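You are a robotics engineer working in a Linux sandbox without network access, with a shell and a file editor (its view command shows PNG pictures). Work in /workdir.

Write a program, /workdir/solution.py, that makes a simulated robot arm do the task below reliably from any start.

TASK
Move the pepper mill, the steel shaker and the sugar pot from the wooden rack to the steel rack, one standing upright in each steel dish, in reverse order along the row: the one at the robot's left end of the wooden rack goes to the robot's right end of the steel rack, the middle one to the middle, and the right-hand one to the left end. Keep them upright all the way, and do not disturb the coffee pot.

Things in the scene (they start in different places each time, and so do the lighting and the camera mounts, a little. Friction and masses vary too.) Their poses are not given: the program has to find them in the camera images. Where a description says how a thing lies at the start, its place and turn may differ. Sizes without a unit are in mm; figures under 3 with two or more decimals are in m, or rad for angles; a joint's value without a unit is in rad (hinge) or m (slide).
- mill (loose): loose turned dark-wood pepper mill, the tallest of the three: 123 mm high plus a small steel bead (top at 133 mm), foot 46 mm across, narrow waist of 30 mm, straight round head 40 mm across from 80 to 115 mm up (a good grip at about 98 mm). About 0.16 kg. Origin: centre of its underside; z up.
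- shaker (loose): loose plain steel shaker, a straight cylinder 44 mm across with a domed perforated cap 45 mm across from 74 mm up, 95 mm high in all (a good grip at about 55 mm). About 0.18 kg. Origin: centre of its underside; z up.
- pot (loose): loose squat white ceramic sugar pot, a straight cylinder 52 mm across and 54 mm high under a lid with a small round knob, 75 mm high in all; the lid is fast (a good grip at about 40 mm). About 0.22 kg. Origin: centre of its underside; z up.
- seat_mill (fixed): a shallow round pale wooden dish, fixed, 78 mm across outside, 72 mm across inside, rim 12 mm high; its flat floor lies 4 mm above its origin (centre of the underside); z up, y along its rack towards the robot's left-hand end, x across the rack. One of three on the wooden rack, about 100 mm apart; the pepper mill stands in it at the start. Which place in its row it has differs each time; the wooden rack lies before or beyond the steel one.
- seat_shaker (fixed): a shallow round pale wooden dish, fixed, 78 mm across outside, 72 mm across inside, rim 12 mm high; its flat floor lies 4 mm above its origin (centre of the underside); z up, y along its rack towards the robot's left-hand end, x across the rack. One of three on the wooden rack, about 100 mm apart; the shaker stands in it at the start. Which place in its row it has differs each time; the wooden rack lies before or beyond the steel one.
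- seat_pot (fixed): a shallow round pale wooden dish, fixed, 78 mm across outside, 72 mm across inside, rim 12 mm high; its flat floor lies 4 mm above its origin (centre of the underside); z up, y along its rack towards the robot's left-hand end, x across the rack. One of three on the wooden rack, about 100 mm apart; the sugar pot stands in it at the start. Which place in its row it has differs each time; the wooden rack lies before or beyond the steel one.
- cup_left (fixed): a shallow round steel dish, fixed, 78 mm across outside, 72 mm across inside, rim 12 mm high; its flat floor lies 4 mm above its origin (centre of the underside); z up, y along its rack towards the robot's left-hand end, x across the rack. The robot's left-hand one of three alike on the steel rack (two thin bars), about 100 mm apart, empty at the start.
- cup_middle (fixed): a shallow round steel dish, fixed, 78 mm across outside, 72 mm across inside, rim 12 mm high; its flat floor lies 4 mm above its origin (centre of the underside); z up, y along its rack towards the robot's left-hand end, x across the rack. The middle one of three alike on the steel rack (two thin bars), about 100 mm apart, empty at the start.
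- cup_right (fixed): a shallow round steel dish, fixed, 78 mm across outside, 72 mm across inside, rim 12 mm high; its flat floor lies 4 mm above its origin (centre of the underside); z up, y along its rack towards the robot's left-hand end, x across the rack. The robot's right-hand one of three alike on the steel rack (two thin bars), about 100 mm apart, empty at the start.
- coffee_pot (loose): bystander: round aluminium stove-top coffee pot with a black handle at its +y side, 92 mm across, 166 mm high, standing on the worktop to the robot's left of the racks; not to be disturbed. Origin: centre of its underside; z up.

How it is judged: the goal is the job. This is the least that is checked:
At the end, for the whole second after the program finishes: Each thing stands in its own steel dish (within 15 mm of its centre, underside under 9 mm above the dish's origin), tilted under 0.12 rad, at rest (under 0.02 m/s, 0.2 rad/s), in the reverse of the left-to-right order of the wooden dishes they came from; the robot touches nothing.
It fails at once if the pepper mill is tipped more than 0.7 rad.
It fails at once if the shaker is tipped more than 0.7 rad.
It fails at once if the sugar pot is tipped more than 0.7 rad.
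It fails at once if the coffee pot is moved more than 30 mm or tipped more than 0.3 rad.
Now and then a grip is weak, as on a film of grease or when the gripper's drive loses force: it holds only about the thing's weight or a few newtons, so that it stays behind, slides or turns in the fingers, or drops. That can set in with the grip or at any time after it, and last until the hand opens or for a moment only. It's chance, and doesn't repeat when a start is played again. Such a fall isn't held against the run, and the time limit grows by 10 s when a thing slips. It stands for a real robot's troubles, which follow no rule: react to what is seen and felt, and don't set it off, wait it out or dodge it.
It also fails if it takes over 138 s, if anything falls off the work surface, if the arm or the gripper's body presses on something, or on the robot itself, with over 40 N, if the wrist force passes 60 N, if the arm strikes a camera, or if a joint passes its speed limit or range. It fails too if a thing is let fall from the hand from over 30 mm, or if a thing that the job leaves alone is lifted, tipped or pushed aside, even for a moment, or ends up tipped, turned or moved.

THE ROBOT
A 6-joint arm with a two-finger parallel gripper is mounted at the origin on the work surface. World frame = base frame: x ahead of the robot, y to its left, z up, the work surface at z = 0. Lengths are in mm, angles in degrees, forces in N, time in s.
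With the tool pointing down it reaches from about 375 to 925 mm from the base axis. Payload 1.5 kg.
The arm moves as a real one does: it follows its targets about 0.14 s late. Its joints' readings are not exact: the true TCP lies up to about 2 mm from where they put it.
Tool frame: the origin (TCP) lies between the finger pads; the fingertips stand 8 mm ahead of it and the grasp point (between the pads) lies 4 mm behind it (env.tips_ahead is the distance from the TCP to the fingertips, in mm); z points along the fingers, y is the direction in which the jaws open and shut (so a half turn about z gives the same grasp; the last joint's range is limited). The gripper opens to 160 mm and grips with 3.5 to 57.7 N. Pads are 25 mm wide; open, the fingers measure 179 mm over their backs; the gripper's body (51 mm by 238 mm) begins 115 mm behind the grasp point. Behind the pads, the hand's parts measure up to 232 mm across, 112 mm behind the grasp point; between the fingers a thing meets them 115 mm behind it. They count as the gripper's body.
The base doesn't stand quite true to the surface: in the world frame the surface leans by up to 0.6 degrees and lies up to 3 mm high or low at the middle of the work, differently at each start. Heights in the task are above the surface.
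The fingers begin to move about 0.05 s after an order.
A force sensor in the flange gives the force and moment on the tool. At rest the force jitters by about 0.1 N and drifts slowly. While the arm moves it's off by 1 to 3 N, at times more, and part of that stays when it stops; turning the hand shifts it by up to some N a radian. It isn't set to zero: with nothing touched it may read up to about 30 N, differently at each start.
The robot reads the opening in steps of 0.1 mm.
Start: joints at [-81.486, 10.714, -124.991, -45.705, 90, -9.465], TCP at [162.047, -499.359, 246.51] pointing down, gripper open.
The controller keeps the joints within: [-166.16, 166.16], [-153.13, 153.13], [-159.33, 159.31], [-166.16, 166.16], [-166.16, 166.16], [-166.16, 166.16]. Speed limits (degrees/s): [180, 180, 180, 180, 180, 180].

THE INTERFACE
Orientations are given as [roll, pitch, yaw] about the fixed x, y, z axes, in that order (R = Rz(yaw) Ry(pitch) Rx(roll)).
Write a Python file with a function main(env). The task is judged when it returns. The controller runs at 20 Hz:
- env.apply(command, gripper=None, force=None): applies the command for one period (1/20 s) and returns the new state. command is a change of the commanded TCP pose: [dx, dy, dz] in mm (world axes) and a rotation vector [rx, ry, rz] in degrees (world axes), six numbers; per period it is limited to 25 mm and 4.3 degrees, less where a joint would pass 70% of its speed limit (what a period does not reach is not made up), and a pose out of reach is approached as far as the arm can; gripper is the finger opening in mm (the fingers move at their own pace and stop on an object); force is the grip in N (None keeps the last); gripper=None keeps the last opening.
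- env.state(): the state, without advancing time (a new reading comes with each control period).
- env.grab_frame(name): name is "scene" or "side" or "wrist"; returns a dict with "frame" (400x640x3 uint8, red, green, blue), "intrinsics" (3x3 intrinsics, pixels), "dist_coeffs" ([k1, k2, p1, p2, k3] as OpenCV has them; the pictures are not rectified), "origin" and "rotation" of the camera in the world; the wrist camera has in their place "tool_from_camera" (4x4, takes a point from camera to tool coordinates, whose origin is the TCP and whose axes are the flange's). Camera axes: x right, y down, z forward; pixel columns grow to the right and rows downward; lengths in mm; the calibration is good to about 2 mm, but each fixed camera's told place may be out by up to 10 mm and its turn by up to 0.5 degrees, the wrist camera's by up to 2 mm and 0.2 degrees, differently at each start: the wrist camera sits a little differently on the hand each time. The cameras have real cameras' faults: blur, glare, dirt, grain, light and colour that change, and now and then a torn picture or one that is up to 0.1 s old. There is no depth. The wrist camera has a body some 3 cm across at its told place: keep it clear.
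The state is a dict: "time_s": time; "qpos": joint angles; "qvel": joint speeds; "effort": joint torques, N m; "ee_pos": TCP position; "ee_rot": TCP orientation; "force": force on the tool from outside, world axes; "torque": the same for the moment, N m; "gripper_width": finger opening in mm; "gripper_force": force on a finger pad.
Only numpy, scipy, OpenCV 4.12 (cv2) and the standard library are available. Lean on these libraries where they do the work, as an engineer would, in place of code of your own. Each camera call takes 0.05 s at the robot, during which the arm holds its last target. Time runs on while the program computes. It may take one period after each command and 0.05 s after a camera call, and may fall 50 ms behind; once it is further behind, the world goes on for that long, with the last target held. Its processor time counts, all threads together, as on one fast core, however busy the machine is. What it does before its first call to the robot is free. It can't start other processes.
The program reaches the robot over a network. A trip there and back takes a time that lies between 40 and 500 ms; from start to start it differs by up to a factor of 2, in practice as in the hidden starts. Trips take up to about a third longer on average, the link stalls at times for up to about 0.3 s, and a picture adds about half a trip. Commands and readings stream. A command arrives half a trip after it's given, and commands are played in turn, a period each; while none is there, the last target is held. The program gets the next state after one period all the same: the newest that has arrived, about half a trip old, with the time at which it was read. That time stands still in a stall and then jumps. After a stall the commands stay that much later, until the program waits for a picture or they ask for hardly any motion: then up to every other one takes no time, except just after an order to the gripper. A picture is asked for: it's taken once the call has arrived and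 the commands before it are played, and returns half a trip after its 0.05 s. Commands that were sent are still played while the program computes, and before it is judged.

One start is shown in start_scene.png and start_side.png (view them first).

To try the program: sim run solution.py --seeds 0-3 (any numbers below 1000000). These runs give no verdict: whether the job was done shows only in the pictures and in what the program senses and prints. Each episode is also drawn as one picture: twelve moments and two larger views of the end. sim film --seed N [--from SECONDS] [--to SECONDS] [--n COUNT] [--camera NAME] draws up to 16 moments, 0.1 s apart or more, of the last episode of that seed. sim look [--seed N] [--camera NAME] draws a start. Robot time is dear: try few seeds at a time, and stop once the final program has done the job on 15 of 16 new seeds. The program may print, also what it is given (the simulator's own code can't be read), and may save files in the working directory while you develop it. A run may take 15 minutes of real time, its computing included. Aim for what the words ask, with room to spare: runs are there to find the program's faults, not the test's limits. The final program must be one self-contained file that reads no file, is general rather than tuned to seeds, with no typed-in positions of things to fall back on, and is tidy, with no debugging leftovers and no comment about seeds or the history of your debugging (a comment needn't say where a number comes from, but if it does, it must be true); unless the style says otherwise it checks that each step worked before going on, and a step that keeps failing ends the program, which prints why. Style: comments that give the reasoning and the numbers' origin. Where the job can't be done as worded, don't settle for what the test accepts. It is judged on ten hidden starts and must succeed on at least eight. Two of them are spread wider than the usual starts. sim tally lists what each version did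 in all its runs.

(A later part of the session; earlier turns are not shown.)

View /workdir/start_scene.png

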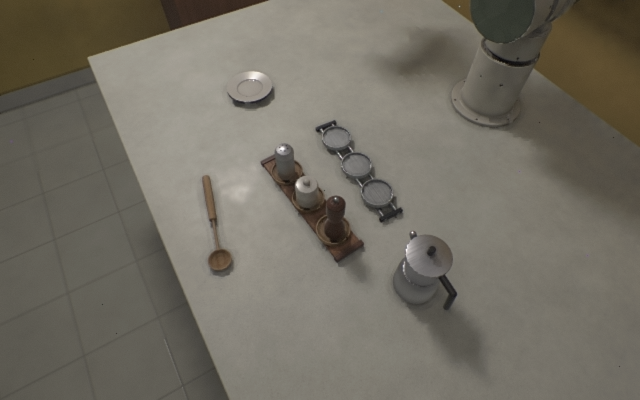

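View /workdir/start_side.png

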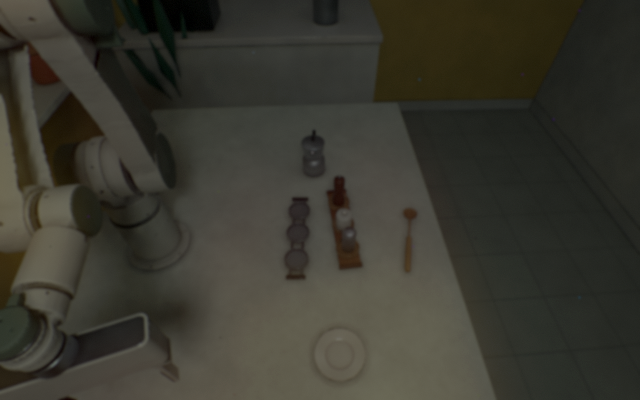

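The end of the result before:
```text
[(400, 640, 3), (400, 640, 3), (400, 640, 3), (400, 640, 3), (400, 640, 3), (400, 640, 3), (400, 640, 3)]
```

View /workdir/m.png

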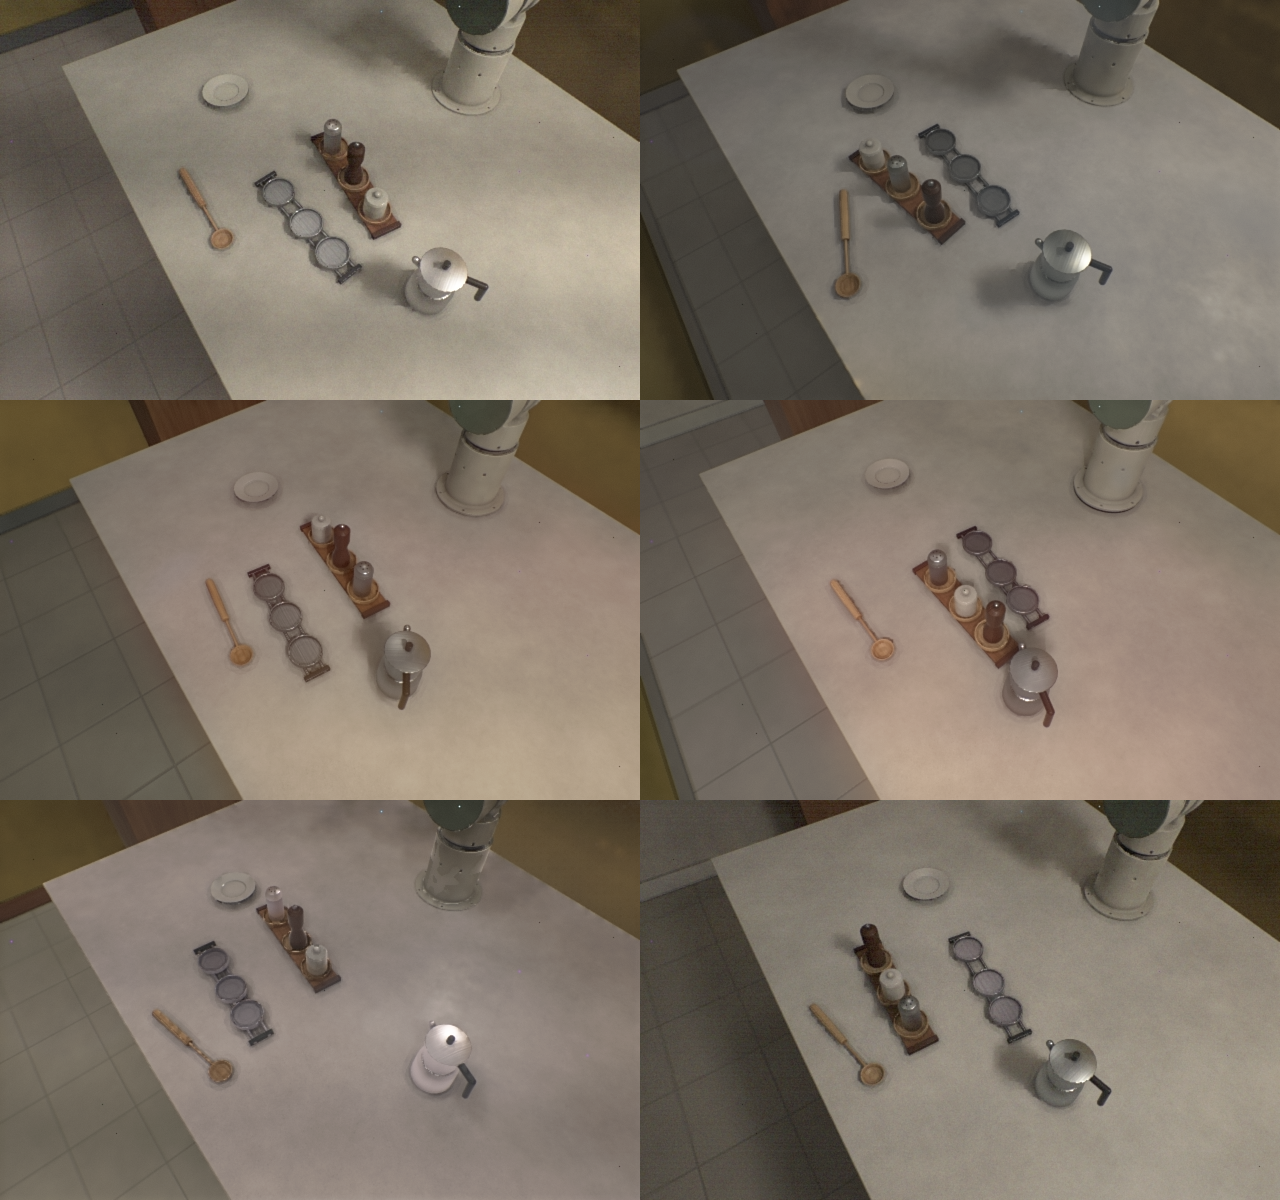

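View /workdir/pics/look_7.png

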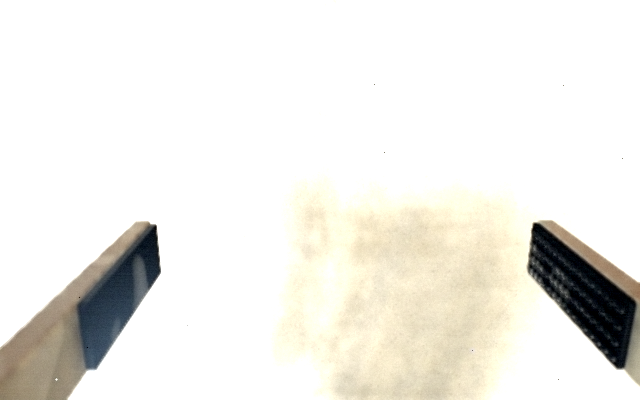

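```bash
cd /workdir; mkdir -p data; cat > probe.py <<'E'
import numpy as np, cv2, pickle, time
from scipy.spatial.transform import Rotation as Rot
np.set_printoptions(precision=3,suppress=True,linewidth=150)
def main(env):
    s=env.state(); print(s, env.tips_ahead, [a for a in dir(env) if not a.startswith('_')])
    D=[]
    def grab(n):
        f=env.grab_frame(n); s=env.state(); D.append((n,f,s)); print(n,s['time_s']); return f
    for n in ('scene','side','wrist'):
        f=grab(n); print({k:v for k,v in f.items() if k!='frame'})
    p=np.array(s['ee_pos'],float); R=Rot.from_euler('xyz',s['ee_rot'],degrees=True)
    def go(q,Q):
        nonlocal p,R
        q=np.array(q,float); rv=(Q*R.inv()).as_rotvec(degrees=True)
        n=int(max(np.linalg.norm(q-p)/12,np.linalg.norm(rv)/2.5,4))
        for i in range(n): s=env.apply(list((q-p)/n)+list(rv/n))
        p,R=q,Q
        for i in range(14): s=env.apply([0]*6)
        print(s['time_s'],np.array(s['ee_pos']),np.array(s['ee_rot']),np.array(s['qpos']),np.array(s['force']))
    R0=R
    Q=Rot.from_euler('z',72,degrees=True)*R0
    go([450,-300,330],Rot.from_euler('z',40,degrees=True)*R0)
    for q in ([550,0,350],[550,0,250],[650,0,250],[450,0,250]):
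        go(q,Q); grab('wrist')
    grab('scene');grab('side')
    pickle.dump(D,open('data/p%d.pkl'%int(time.time()*10%1e7),'wb'))
E
sim run probe.py --seeds 0; ls data
```

```text
seed 0: ran (13.22 s)
  peaks (forces smoothed over 0.04 s; joint_speed as a share of its limit): {'wrist_N': 4.01, 'joint_speed': 0.26}
  printed:
    {'time_s': 0.0, 'qpos': array([ -81.485,   11.021, -125.452,  -45.368,   90.001,   -9.465]), 'qvel': array([ 0.04 , -0.084, -0.025, -0.145, -0.142, -0.002]), 'effort': array([ -0.191, -31.449,  19.608,  -5.121,  -0.015,   0.012]), 'ee_pos': array([ 161.139, -493.224,  239.054]), 'ee_rot': array([-179.818,    1.089,  -72.018]), 'force': array([ 2.847,  5.329, -8.917]), 'torque': array([ 0.175, -0.013,  0.049]), 'gripper_force': 0.0, 'gripper_width': 159.942} 8.0 ['Unreachable', 'apply', 'grab_frame', 'state', 'tips_ahead']
    scene 0.3167
    {'intrinsics': array([[392.7 ,   0.  , 324.58],
           [  0.  , 392.06, 202.39],
           [  0.  ,   0.  ,   1.  ]]), 'dist_coeffs': array([-0.054,  0.06 , -0.   ,  0.   , -0.02 ]), 'origin': array([843.355, 474.009, 816.474]), 'rotation': array([-148.865,   -0.787,  144.807])}
    side 0.7667
    {'intrinsics': array([[334.   ,   0.   , 330.643],
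           [  0.   , 334.   , 208.071],
           [  0.   ,   0.   ,   1.   ]]), 'dist_coeffs': array([-0.029,  0.   ,  0.   ,  0.   ,  0.   ]), 'origin': array([ 525.775, -670.034,  892.171]), 'rotation': array([-138.333,   -0.083,   -4.005])}
    wrist 1.2167
    {'intrinsics': array([[492.14,   0.  , 316.42],
           [  0.  , 492.14, 177.2 ],
           [  0.  ,   0.  ,   1.  ]]), 'dist_coeffs': array([0., 0., 0., 0., 0.]), 'tool_from_camera': array([[  -0.001,   -0.964,   -0.267,   85.645],
           [   1.   ,   -0.001,   -0.001,  -12.846],
           [   0.   ,   -0.267,    0.964, -192.653],
           [   0.   ,    0.   ,    0.   ,    1.   ]])}
    3.3667 [ 449.622 -305.478  335.853] [-179.969    0.212  -32.063] [ -43.325    4.816 -112.792  -27.394   89.989  -11.262] [-2.024  4.259 -9.395]
    5.3667 [550.564  -6.484 357.483] [179.988  -0.006  -0.048] [  -9.69     4.298 -109.401  -23.708   89.989   -9.642] [-4.126  2.053 -9.175]
    wrist 5.825
    6.925 [552.181  -6.386 258.986] [179.97   -0.163  -0.023] [  -9.656   12.497 -119.749  -42.411   89.998   -9.633] [-4.517  2.728 -9.215]
    wrist 7.375
    8.475 [649.937  -5.868 256.518] [-179.971    0.088   -0.015] [  -8.157   23.939 -102.82   -36.667   90.017   -8.141] [-4.511  2.087 -8.975]
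    wrist 8.925
    10.425 [452.073  -6.221 258.313] [179.963  -0.086  -0.003] [ -11.785   -0.063 -134.76   -44.788   89.981  -11.782] [-3.637  2.305 -9.273]
    wrist 10.8833
    scene 11.3333
    side 11.7833
seed 0 drawn, picture: /workdir/pics/film_1_0.png
1 run
p2193533.pkl
```

```bash
cd /workdir; cat > show.py <<'E'
import pickle,sys,cv2,numpy as np
D=pickle.load(open(sys.argv[1],'rb'))
im=[f['frame'][...,::-1] for n,f,s in D][int(sys.argv[2]) if len(sys.argv)>2 else 0:]
if len(im)%2: im.append(im[0]*0)
cv2.imwrite('m.png',np.vstack([np.hstack(im[i:i+2]) for i in range(0,len(im),2)]))
E
python3 show.py data/p2193533.pkl 3
```

View /workdir/m.png

View /workdir/pics/film_1_0.png

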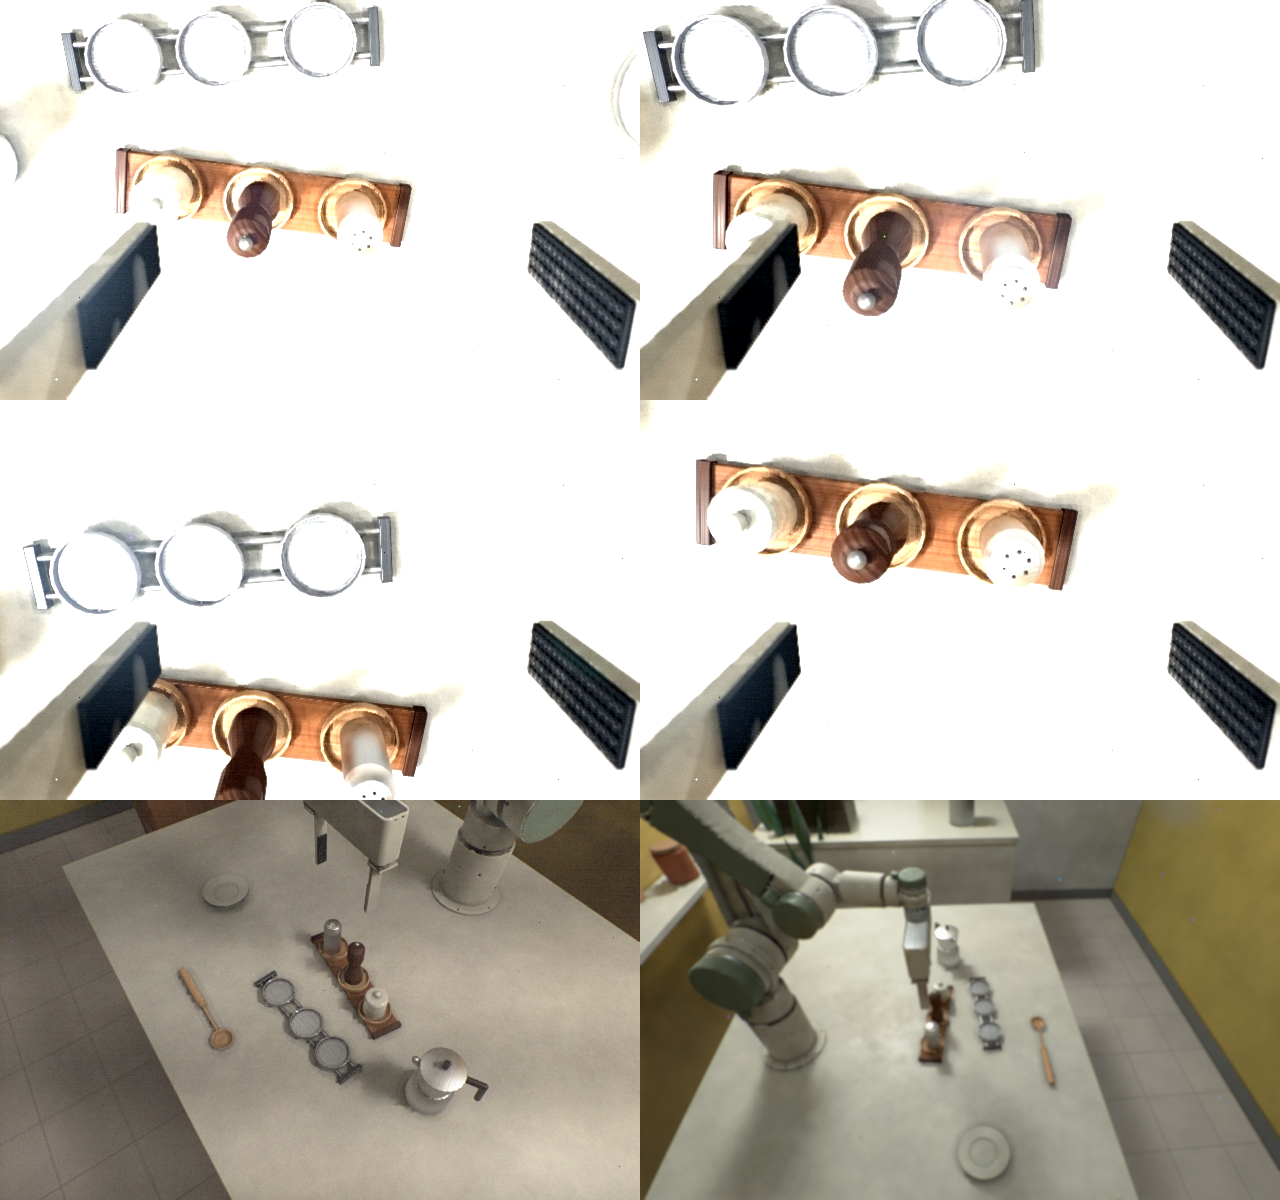

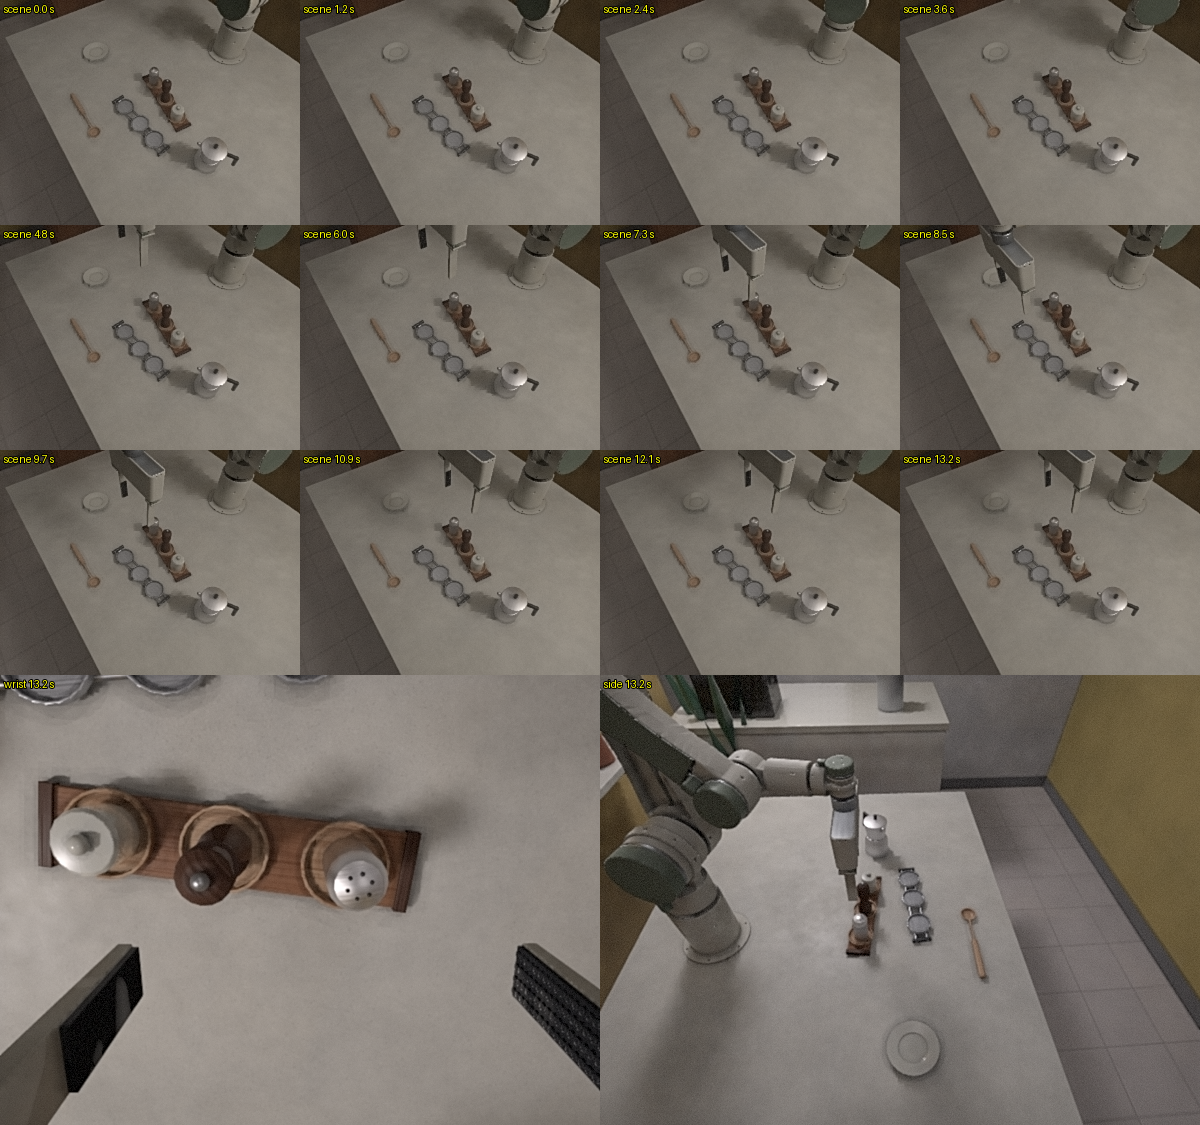

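```bash
cd /workdir; cat > probe.py <<'E'
import numpy as np, cv2, pickle, time, glob
from scipy.spatial.transform import Rotation as Rot
np.set_printoptions(precision=1,suppress=True,linewidth=150)
def main(env):
    D=[]
    def grab(n):
        f=env.grab_frame(n); s=env.state(); D.append((n,f,s)); return f
    grab('scene');grab('side')
    for i in range(6): s=env.apply([0]*6)
    p=np.array(s['ee_pos'],float); R=Rot.from_euler('xyz',s['ee_rot'],degrees=True)
    print(s['time_s'],p,s['ee_rot'])
    def go(q,yaw,w=12):
        nonlocal p,R
        Q=Rot.from_euler('xyz',[180,0,yaw],degrees=True)
        q=np.array(q,float); rv=(Q*R.inv()).as_rotvec(degrees=True)
        n=int(max(np.linalg.norm(q-p)/16,np.linalg.norm(rv)/3.5,4))
        for i in range(n): s=env.apply(list((q-p)/n)+list(rv/n))
        p,R=q,Q
        for i in range(w): s=env.apply([0]*6)
    go([450,-300,330],-40,0)
    for q,y in (([590,0,340],0),([480,0,230],0),([640,0,230],0),([670,0,220],-90),([520,0,220],-90)):
        go(q,y); grab('wrist'); s=env.state(); print(s['time_s'],s['ee_pos']-p,s['force'])
    pickle.dump(D,open('data/q%d.pkl'%int(abs(D[0][1]['origin'][0])*1000),'wb'))
    print(int(abs(D[0][1]['origin'][0])*1000))
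E
sim run probe.py --seeds 1-8; ls data
```

```text
seed 1: ran (12.37 s)
  peaks (forces smoothed over 0.04 s; joint_speed as a share of its limit): {'wrist_N': 5.06, 'joint_speed': 0.4}
  printed:
    1.025 [ 161.1 -493.2  238.9] [-179.8    1.1  -72. ]
    4.1667 [ 0.6 -6.9  7.2] [ 1.7  0.1 -2.9]
    5.65 [ 1.4 -6.2  8. ] [ 2.3  0.  -2.3]
    7.1833 [ 0.8 -6.2  7.8] [ 1.9 -0.1 -2.7]
    9.4667 [ 1.  -6.2  7.5] [-0.6 -5.4 -2.3]
    10.95 [ 1.1 -6.2  7.3] [ 0.2 -5.2 -2.1]
    854089
seed 2: ran (13.27 s)
  peaks (forces smoothed over 0.04 s; joint_speed as a share of its limit): {'wrist_N': 4.81, 'joint_speed': 0.4}
  printed:
    1.2417 [ 161.8 -497.3  242.5] [-179.9    0.6  -72. ]
    4.5 [ 0.  -2.8  3.8] [-0.5  0.1 -7.4]
    6.1167 [ 0.6 -2.1  4.3] [-0.6 -0.1 -7.4]
    7.775 [ 0.2 -2.1  4.3] [-0.7 -0.  -8.1]
    10.1833 [ 0.2 -2.   3.8] [-1.  -2.6 -7.4]
    11.8 [ 0.4 -2.1  3.8] [-0.5 -2.3 -7.4]
    859835
seed 3: ran (12.55 s)
  peaks (forces smoothed over 0.04 s; joint_speed as a share of its limit): {'wrist_N': 4.87, 'joint_speed': 0.4}
  printed:
    1.075 [ 161.3 -493.7  241.8] [-179.9    0.8  -72. ]
    4.2333 [ 0.4 -6.4  4.5] [ 0.7  0.3 -0. ]
    5.7417 [ 1.1 -5.7  5.1] [1.4 0.4 0.2]
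    7.3 [ 0.6 -5.7  4.9] [ 0.8 -0.  -0.3]
    9.6083 [ 0.8 -5.7  4.7] [ 2.1 -0.4  0.1]
    11.1167 [ 0.9 -5.7  4.5] [ 3.2 -0.3  0.1]
    853864
seed 4: ran (12.38 s)
  peaks (forces smoothed over 0.04 s; joint_speed as a share of its limit): {'wrist_N': 5.07, 'joint_speed': 0.4}
  printed:
    1.0333 [ 161.1 -493.2  238.9] [-179.8    1.1  -72. ]
    4.1667 [ 0.6 -6.9  7.2] [-3.1 -2.  -2.2]
    5.6583 [ 1.4 -6.3  8. ] [-2.7 -1.1 -2.1]
    7.1917 [ 0.8 -6.2  7.8] [-2.8 -1.9 -2.2]
    9.475 [ 0.9 -6.2  7.5] [-7.   0.5 -1.8]
    10.9583 [ 1.1 -6.2  7.3] [-6.5  0.8 -1.9]
    863600
seed 5: ran (12.26 s)
  peaks (forces smoothed over 0.04 s; joint_speed as a share of its limit): {'wrist_N': 4.87, 'joint_speed': 0.4}
  printed:
    1.0083 [ 161.2 -493.6  241.7] [-179.9    0.8  -72. ]
    4.125 [ 0.4 -6.4  4.5] [-0.9 -8.7 -1.4]
    5.5917 [ 1.2 -5.8  5.1] [-0.1 -8.8 -1.5]
    7.1083 [ 0.6 -5.7  5. ] [-0.8 -8.8 -1.8]
    9.375 [ 0.8 -5.7  4.8] [ 2.  -6.  -1.2]
    10.8417 [ 1.  -5.7  4.5] [ 2.3 -6.  -1.2]
    851597
seed 6: ran (12.11 s)
  peaks (forces smoothed over 0.04 s; joint_speed as a share of its limit): {'wrist_N': 4.86, 'joint_speed': 0.4}
  printed:
    0.975 [ 161.2 -493.7  241.8] [-179.9    0.8  -72. ]
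    4.0667 [ 0.5 -6.4  4.5] [-7.5  6.1  0.3]
    5.5083 [ 1.3 -5.7  5.1] [-7.2  6.2  1.1]
    7.0083 [ 0.7 -5.7  4.9] [-7.4  6.3  0.5]
    9.2583 [ 0.9 -5.7  4.8] [-2.3  6.7  0.7]
    10.7 [ 1.1 -5.7  4.5] [-1.7  6.5  1.1]
    851550
seed 7: ran (13.01 s)
  peaks (forces smoothed over 0.04 s; joint_speed as a share of its limit): {'wrist_N': 4.87, 'joint_speed': 0.4}
  printed:
    1.1917 [ 161.3 -493.6  241.7] [-179.9    0.8  -72. ]
    4.4083 [ 0.4 -6.4  4.5] [-1.3 -4.   0.3]
    5.975 [ 1.1 -5.8  5.1] [-0.9 -3.9  0.5]
    7.6 [ 0.7 -5.7  5. ] [-1.1 -3.6  0.5]
    9.975 [ 0.7 -5.7  4.6] [ 1.2 -5.6  0.6]
    11.5583 [ 0.9 -5.8  4.5] [ 2.2 -5.9  0.8]
    832761
seed 8: ran (12.82 s)
  peaks (forces smoothed over 0.04 s; joint_speed as a share of its limit): {'wrist_N': 4.86, 'joint_speed': 0.4}
  printed:
    1.15 [ 161.2 -493.7  241.8] [-179.9    0.8  -72. ]
    4.3417 [ 0.5 -6.4  4.5] [5.6 0.8 4.2]
    5.8833 [ 1.2 -5.7  5.1] [5.6 0.4 4.8]
    7.4833 [ 0.7 -5.7  5. ] [5.6 0.5 4.4]
    9.825 [ 0.8 -5.7  4.6] [-1.6  1.6  4.7]
    11.375 [ 1.  -5.7  4.5] [-0.8  1.5  4.7]
    881486
seed 1 drawn, picture: /workdir/pics/film_9_1.png
seed 2 drawn, picture: /workdir/pics/film_9_2.png
seed 3 drawn, picture: /workdir/pics/film_9_3.png
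seed 4 drawn, picture: /workdir/pics/film_9_4.png
seed 5 drawn, picture: /workdir/pics/film_9_5.png
seed 6 drawn, picture: /workdir/pics/film_9_6.png
seed 7 drawn, picture: /workdir/pics/film_9_7.png
seed 8 drawn, picture: /workdir/pics/film_9_8.png
8 run
p2193533.pkl
q832761.pkl
q851550.pkl
q851597.pkl
q853864.pkl
q854089.pkl
q859835.pkl
q863600.pkl
q881486.pkl
```

```bash
cd /workdir/data; i=1; for f in 854089 859835 853864 863600 851597 851550 832761 881486; do mv q$f.pkl s$i.pkl; i=$((i+1)); done; mv p2193533.pkl s0.pkl; cd ..; python3 -c "
import pickle,cv2,numpy as np
for k,ss in enumerate(((1,2,3,4),(5,6,7,8))):
  rows=[]
  for s in ss:
    D=pickle.load(open(f'data/s{s}.pkl','rb'))
    print(D[2][1]['tool_from_camera'][:3,3],D[2][1]['intrinsics'][0],D[2][1]['dist_coeffs'])
    rows.append(np.hstack([D[i][1]['frame'][...,::-1] for i in (2,3,6)]))
  cv2.imwrite(f'm{k}.png',np.vstack(rows))
"
```

View /workdir/m0.png

View /workdir/m1.png

```text
[  85.64475839  -12.84208202 -192.65665765] [492.14   0.   316.42] [0. 0. 0. 0. 0.]
[  85.64250403  -12.83951915 -192.65986719] [492.14   0.   316.42] [0. 0. 0. 0. 0.]
[  85.64313498  -12.84423295 -192.65543961] [492.14   0.   316.42] [0. 0. 0. 0. 0.]
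[  85.64598803  -12.8411887  -192.65692768] [492.14   0.   316.42] [0. 0. 0. 0. 0.]
[  85.64235647  -12.84209952 -192.65765351] [492.14   0.   316.42] [0. 0. 0. 0. 0.]
[  85.64416577  -12.84276644 -192.65630263] [492.14   0.   316.42] [0. 0. 0. 0. 0.]
[  85.64431994  -12.83848244 -192.66001662] [492.14   0.   316.42] [0. 0. 0. 0. 0.]
[  85.64095558  -12.83932523 -192.66068735] [492.14   0.   316.42] [0. 0. 0. 0. 0.]
```

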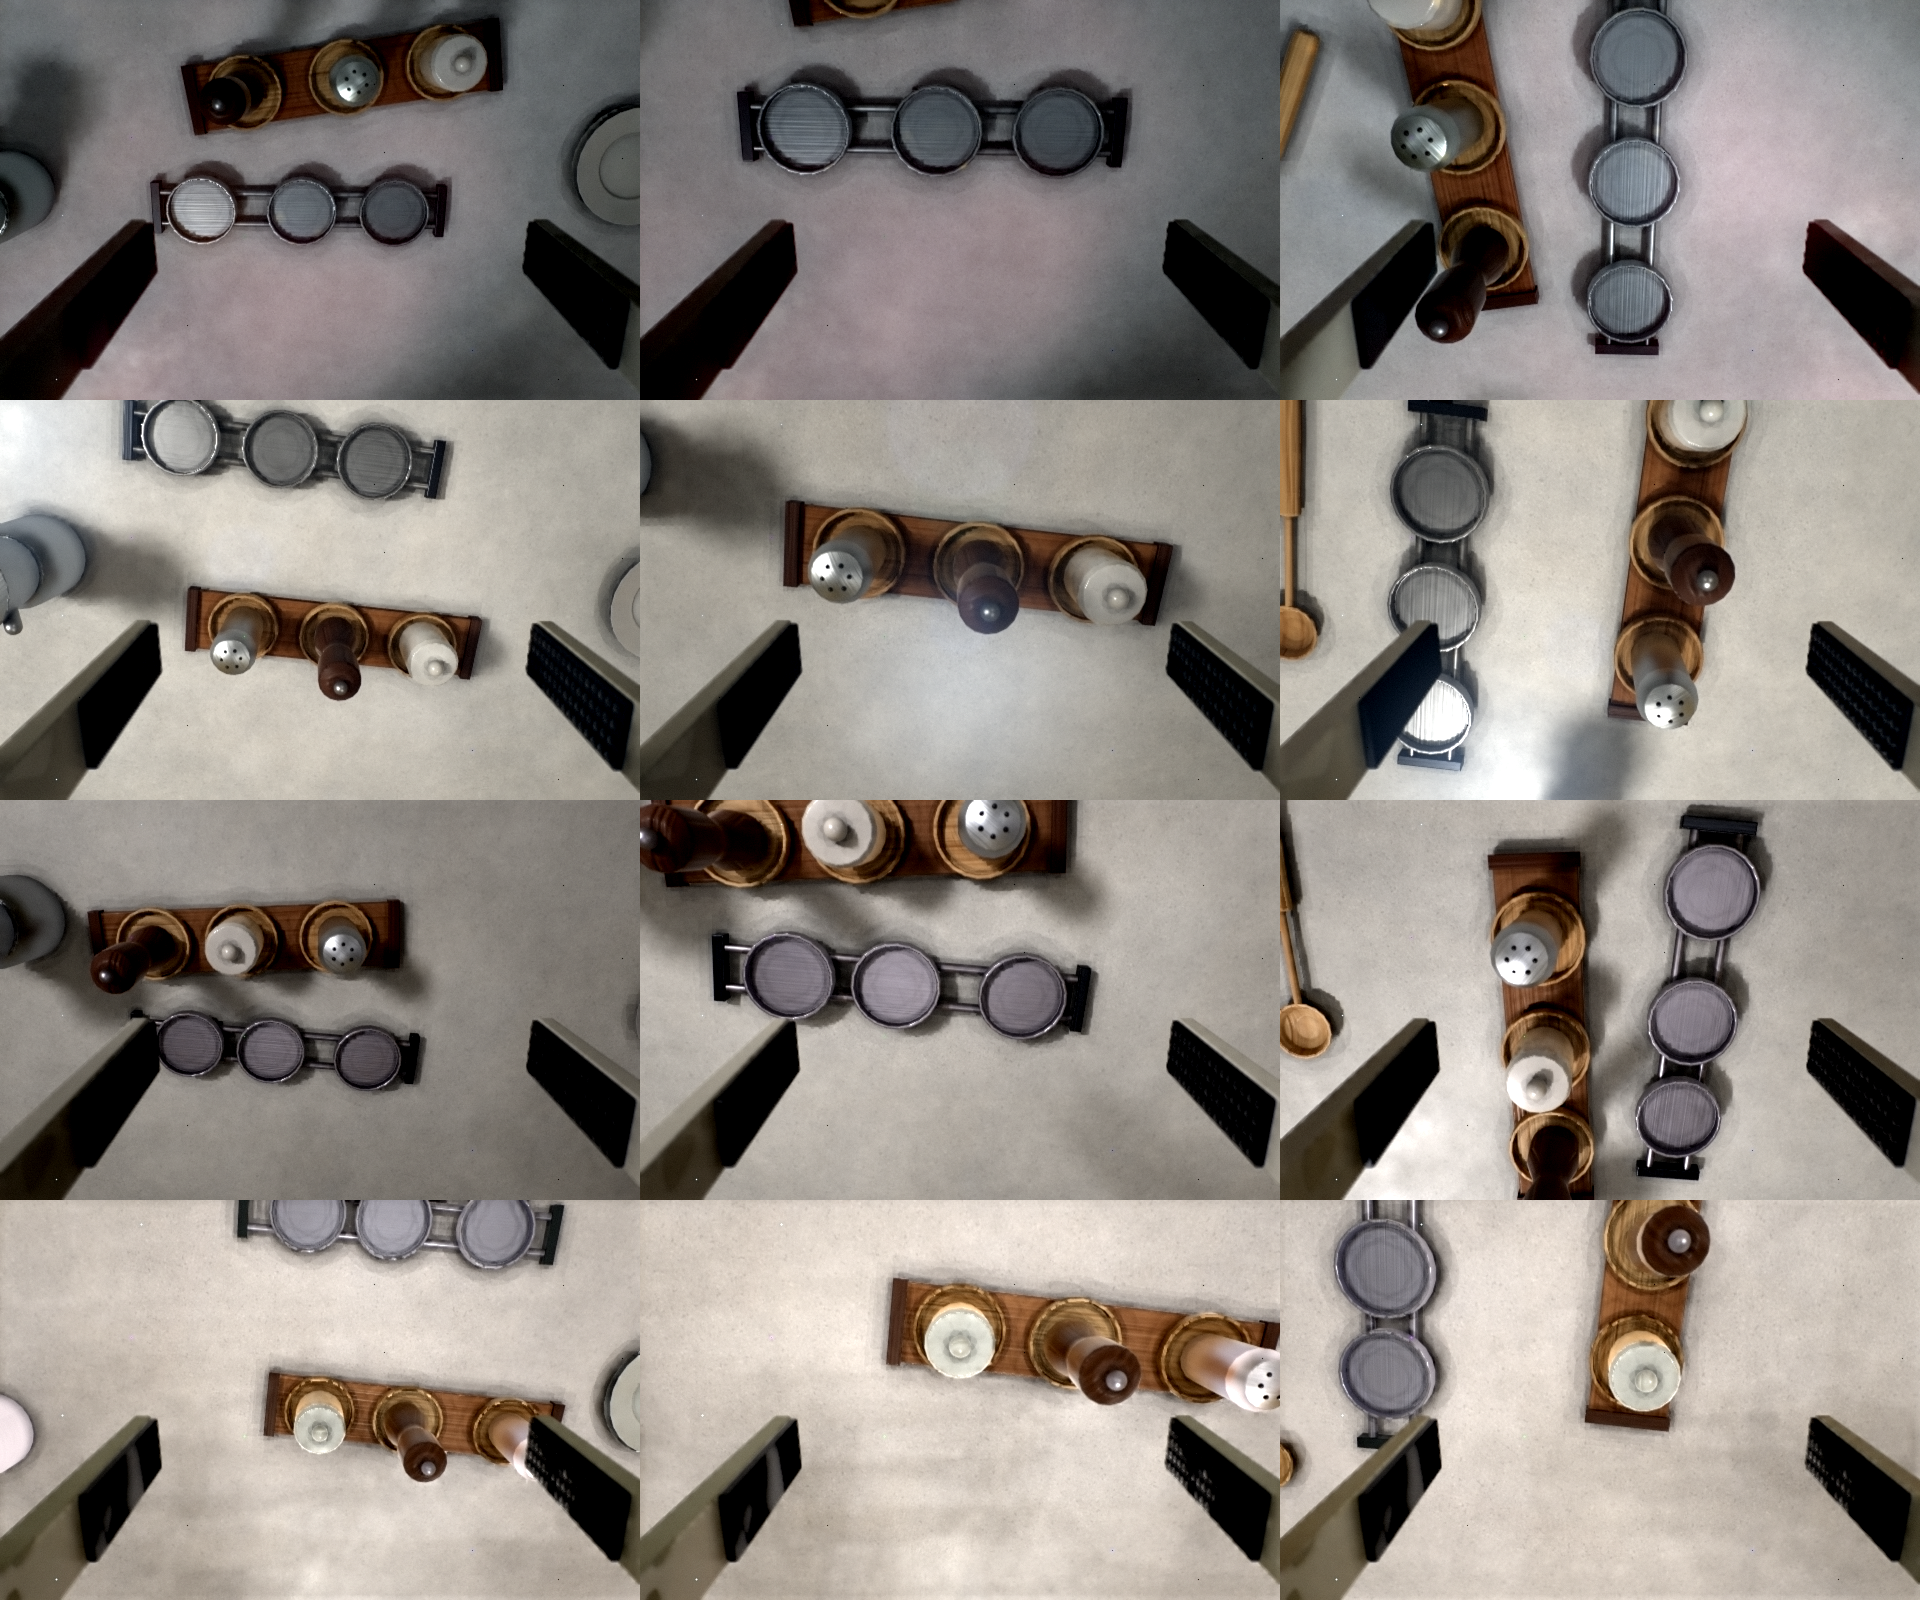

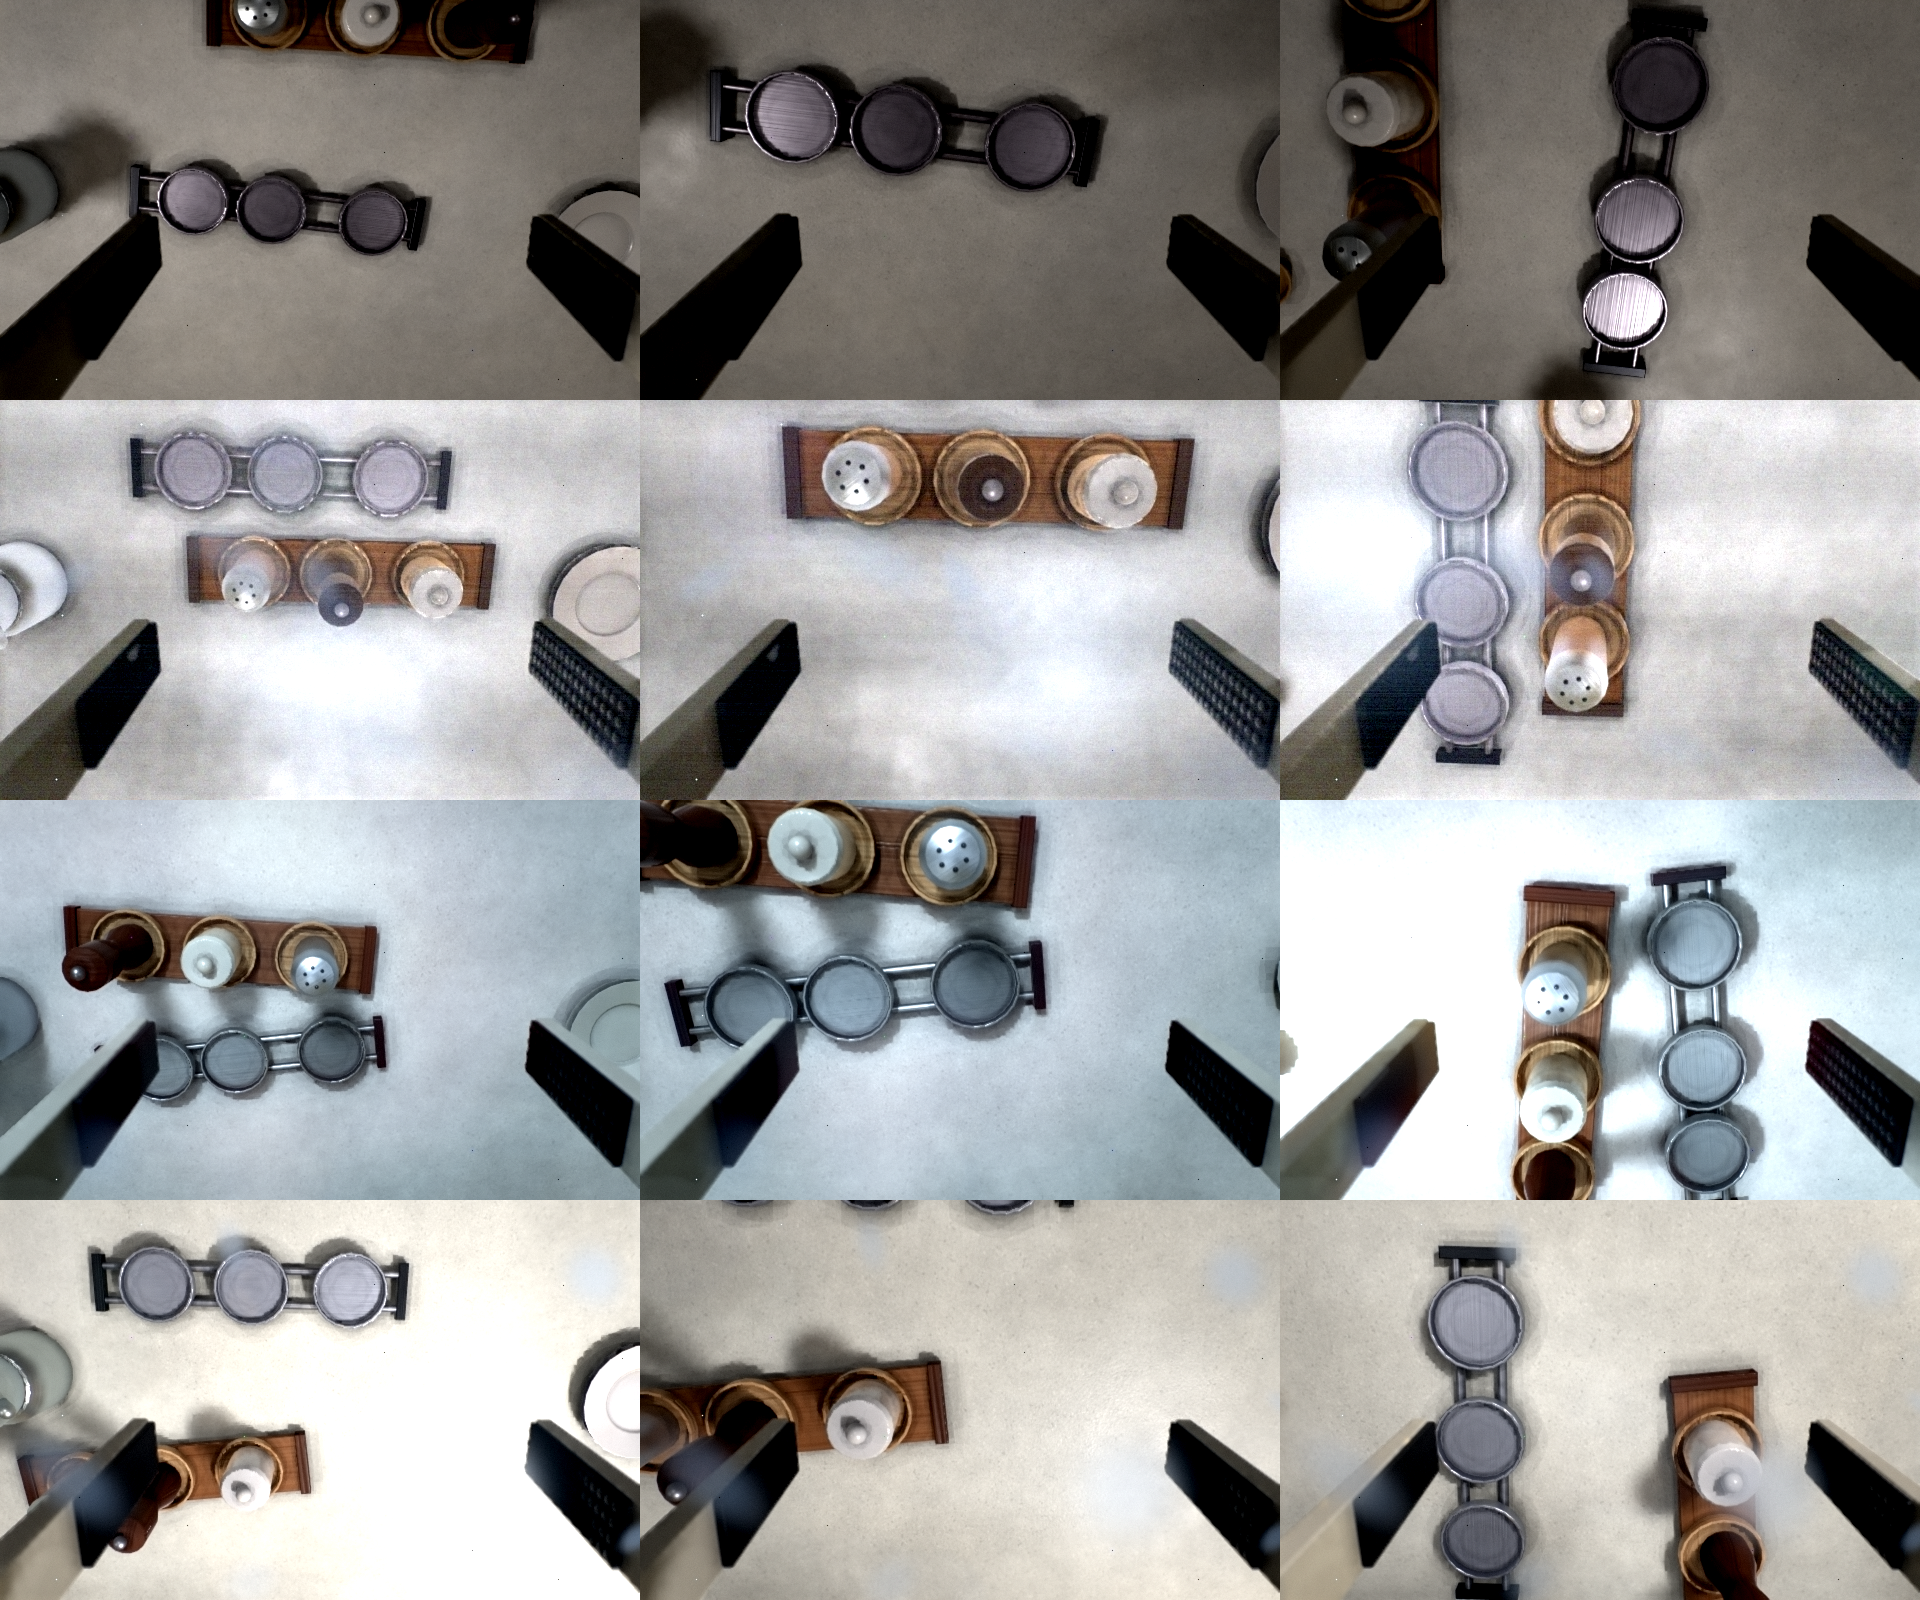

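```bash
cd /workdir; cat > vis.py <<'E'
import itertools
import cv2
import numpy as np
from scipy.optimize import minimize
from scipy.spatial.transform import Rotation as Rot
cv2.setNumThreads(1)

def euler(a): return Rot.from_euler("xyz", a, degrees=True)

def edge_field(image, sigma):
    soft = cv2.GaussianBlur(np.log(image.astype(np.float32) + 25), (0, 0), sigma)
    gx, gy = cv2.Sobel(soft, -1, 1, 0), cv2.Sobel(soft, -1, 0, 1)
    xx, yy, xy = (gx * gx).sum(2), (gy * gy).sum(2), (gx * gy).sum(2)
    power = xx + yy
    knee = max(8 * np.median(power), 0.15)
    return np.dstack([xx - yy, 2 * xy]) / (power + knee)[..., None]

class View:
    def __init__(self, shot, state):
        self.K = np.asarray(shot["intrinsics"], float)
        self.image = cv2.undistort(shot["frame"], self.K, np.asarray(shot["dist_coeffs"], float))
        self.free = np.ones(self.image.shape[:2], np.uint8)
        if "tool_from_camera" in shot:
            mount, tool = np.asarray(shot["tool_from_camera"]), euler(state["ee_rot"]).as_matrix()
            self.R, self.eye = tool @ mount[:3, :3], tool @ mount[:3, 3] + state["ee_pos"]
            half = state["gripper_width"] / 2
            for side in (-1, 1):
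                box = np.array(list(itertools.product((-15, 15), (side * (half - 2), side * (half + 13)), (-110, 11))))
                cv2.fillConvexPoly(self.free, cv2.convexHull(self.project(box @ tool.T + state["ee_pos"]).astype(np.int32)), 0)
        else:
            self.R, self.eye = euler(shot["rotation"]).as_matrix(), np.asarray(shot["origin"], float)
        self.field = edge_field(self.image, 0.9) * self.free[..., None]
    def project(self, points):
        p = (points - self.eye) @ (self.R @ self.K.T)
        return p[..., :2] / p[..., 2:]
    def plan(self, image, corner, size, z, step):
        H = self.K @ self.R.T @ np.column_stack([[step, 0, 0], [0, step, 0], np.r_[corner, z] - self.eye])
        return cv2.warpPerspective(image, H, size, flags=cv2.INTER_LINEAR | cv2.WARP_INVERSE_MAP)
    def match(self, contour, places):
        pts, tan = contour
        uv = self.project(pts + places[:, None]).astype(np.float32)
        mid = places.mean(0)
        d = self.project(pts + tan + mid) - self.project(pts + mid)
        a = 2 * np.arctan2(d[:, 1], d[:, 0])
        f = cv2.remap(self.field, uv, None, cv2.INTER_LINEAR)
        return -(f[..., 0] @ np.cos(a) + f[..., 1] @ np.sin(a)) / len(pts)

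def circle(r, z, n=48):
    a = np.arange(n) * 2 * np.pi / n
    return np.c_[r * np.cos(a), r * np.sin(a), np.full(n, z)], np.c_[-np.sin(a), np.cos(a), np.zeros(n)]
def dish_contour():
    return tuple(np.vstack(x) for x in zip(circle(39,0),circle(36,0)))
def grid(*ax): return np.array(np.meshgrid(*ax,indexing='ij')).reshape(len(ax),-1).T

def ring_map(view, corner, size, z, step=2.0):
    img = view.plan(view.image, corner, size, z, step)
    ok = cv2.erode(view.plan(view.free, corner, size, z, step), np.ones((7, 7), np.uint8))
    f = edge_field(img, 0.8) * ok[..., None]
    y, x = np.mgrid[-24:25, -24:25] * step
    band = np.exp(-0.5 * ((np.hypot(x, y) - 37) / 2.0) ** 2); band /= band.sum()
    a = 2 * np.arctan2(y, x)
    return cv2.filter2D(f[..., 0], -1, band * np.cos(a)) + cv2.filter2D(f[..., 1], -1, band * np.sin(a)), img
E
cat > t1.py <<'E'
from vis import *
import pickle
rows=[]
for s in range(9):
    D=pickle.load(open(f'data/s{s}.pkl','rb'))
    r=[]
    for i in (0,1,3 if s==0 else 2):
        v=View(*D[i][1:])
        m,img=ring_map(v,(350,-350),(250,350),22)
        r+= [img[...,::-1],cv2.cvtColor(np.clip(m*500,0,255).astype(np.uint8),8)]
    rows.append(np.hstack(r))
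cv2.imwrite('m0.png',np.vstack(rows[:5]));cv2.imwrite('m1.png',np.vstack(rows[5:]))
E
python3 t1.py
```

View /workdir/m0.png

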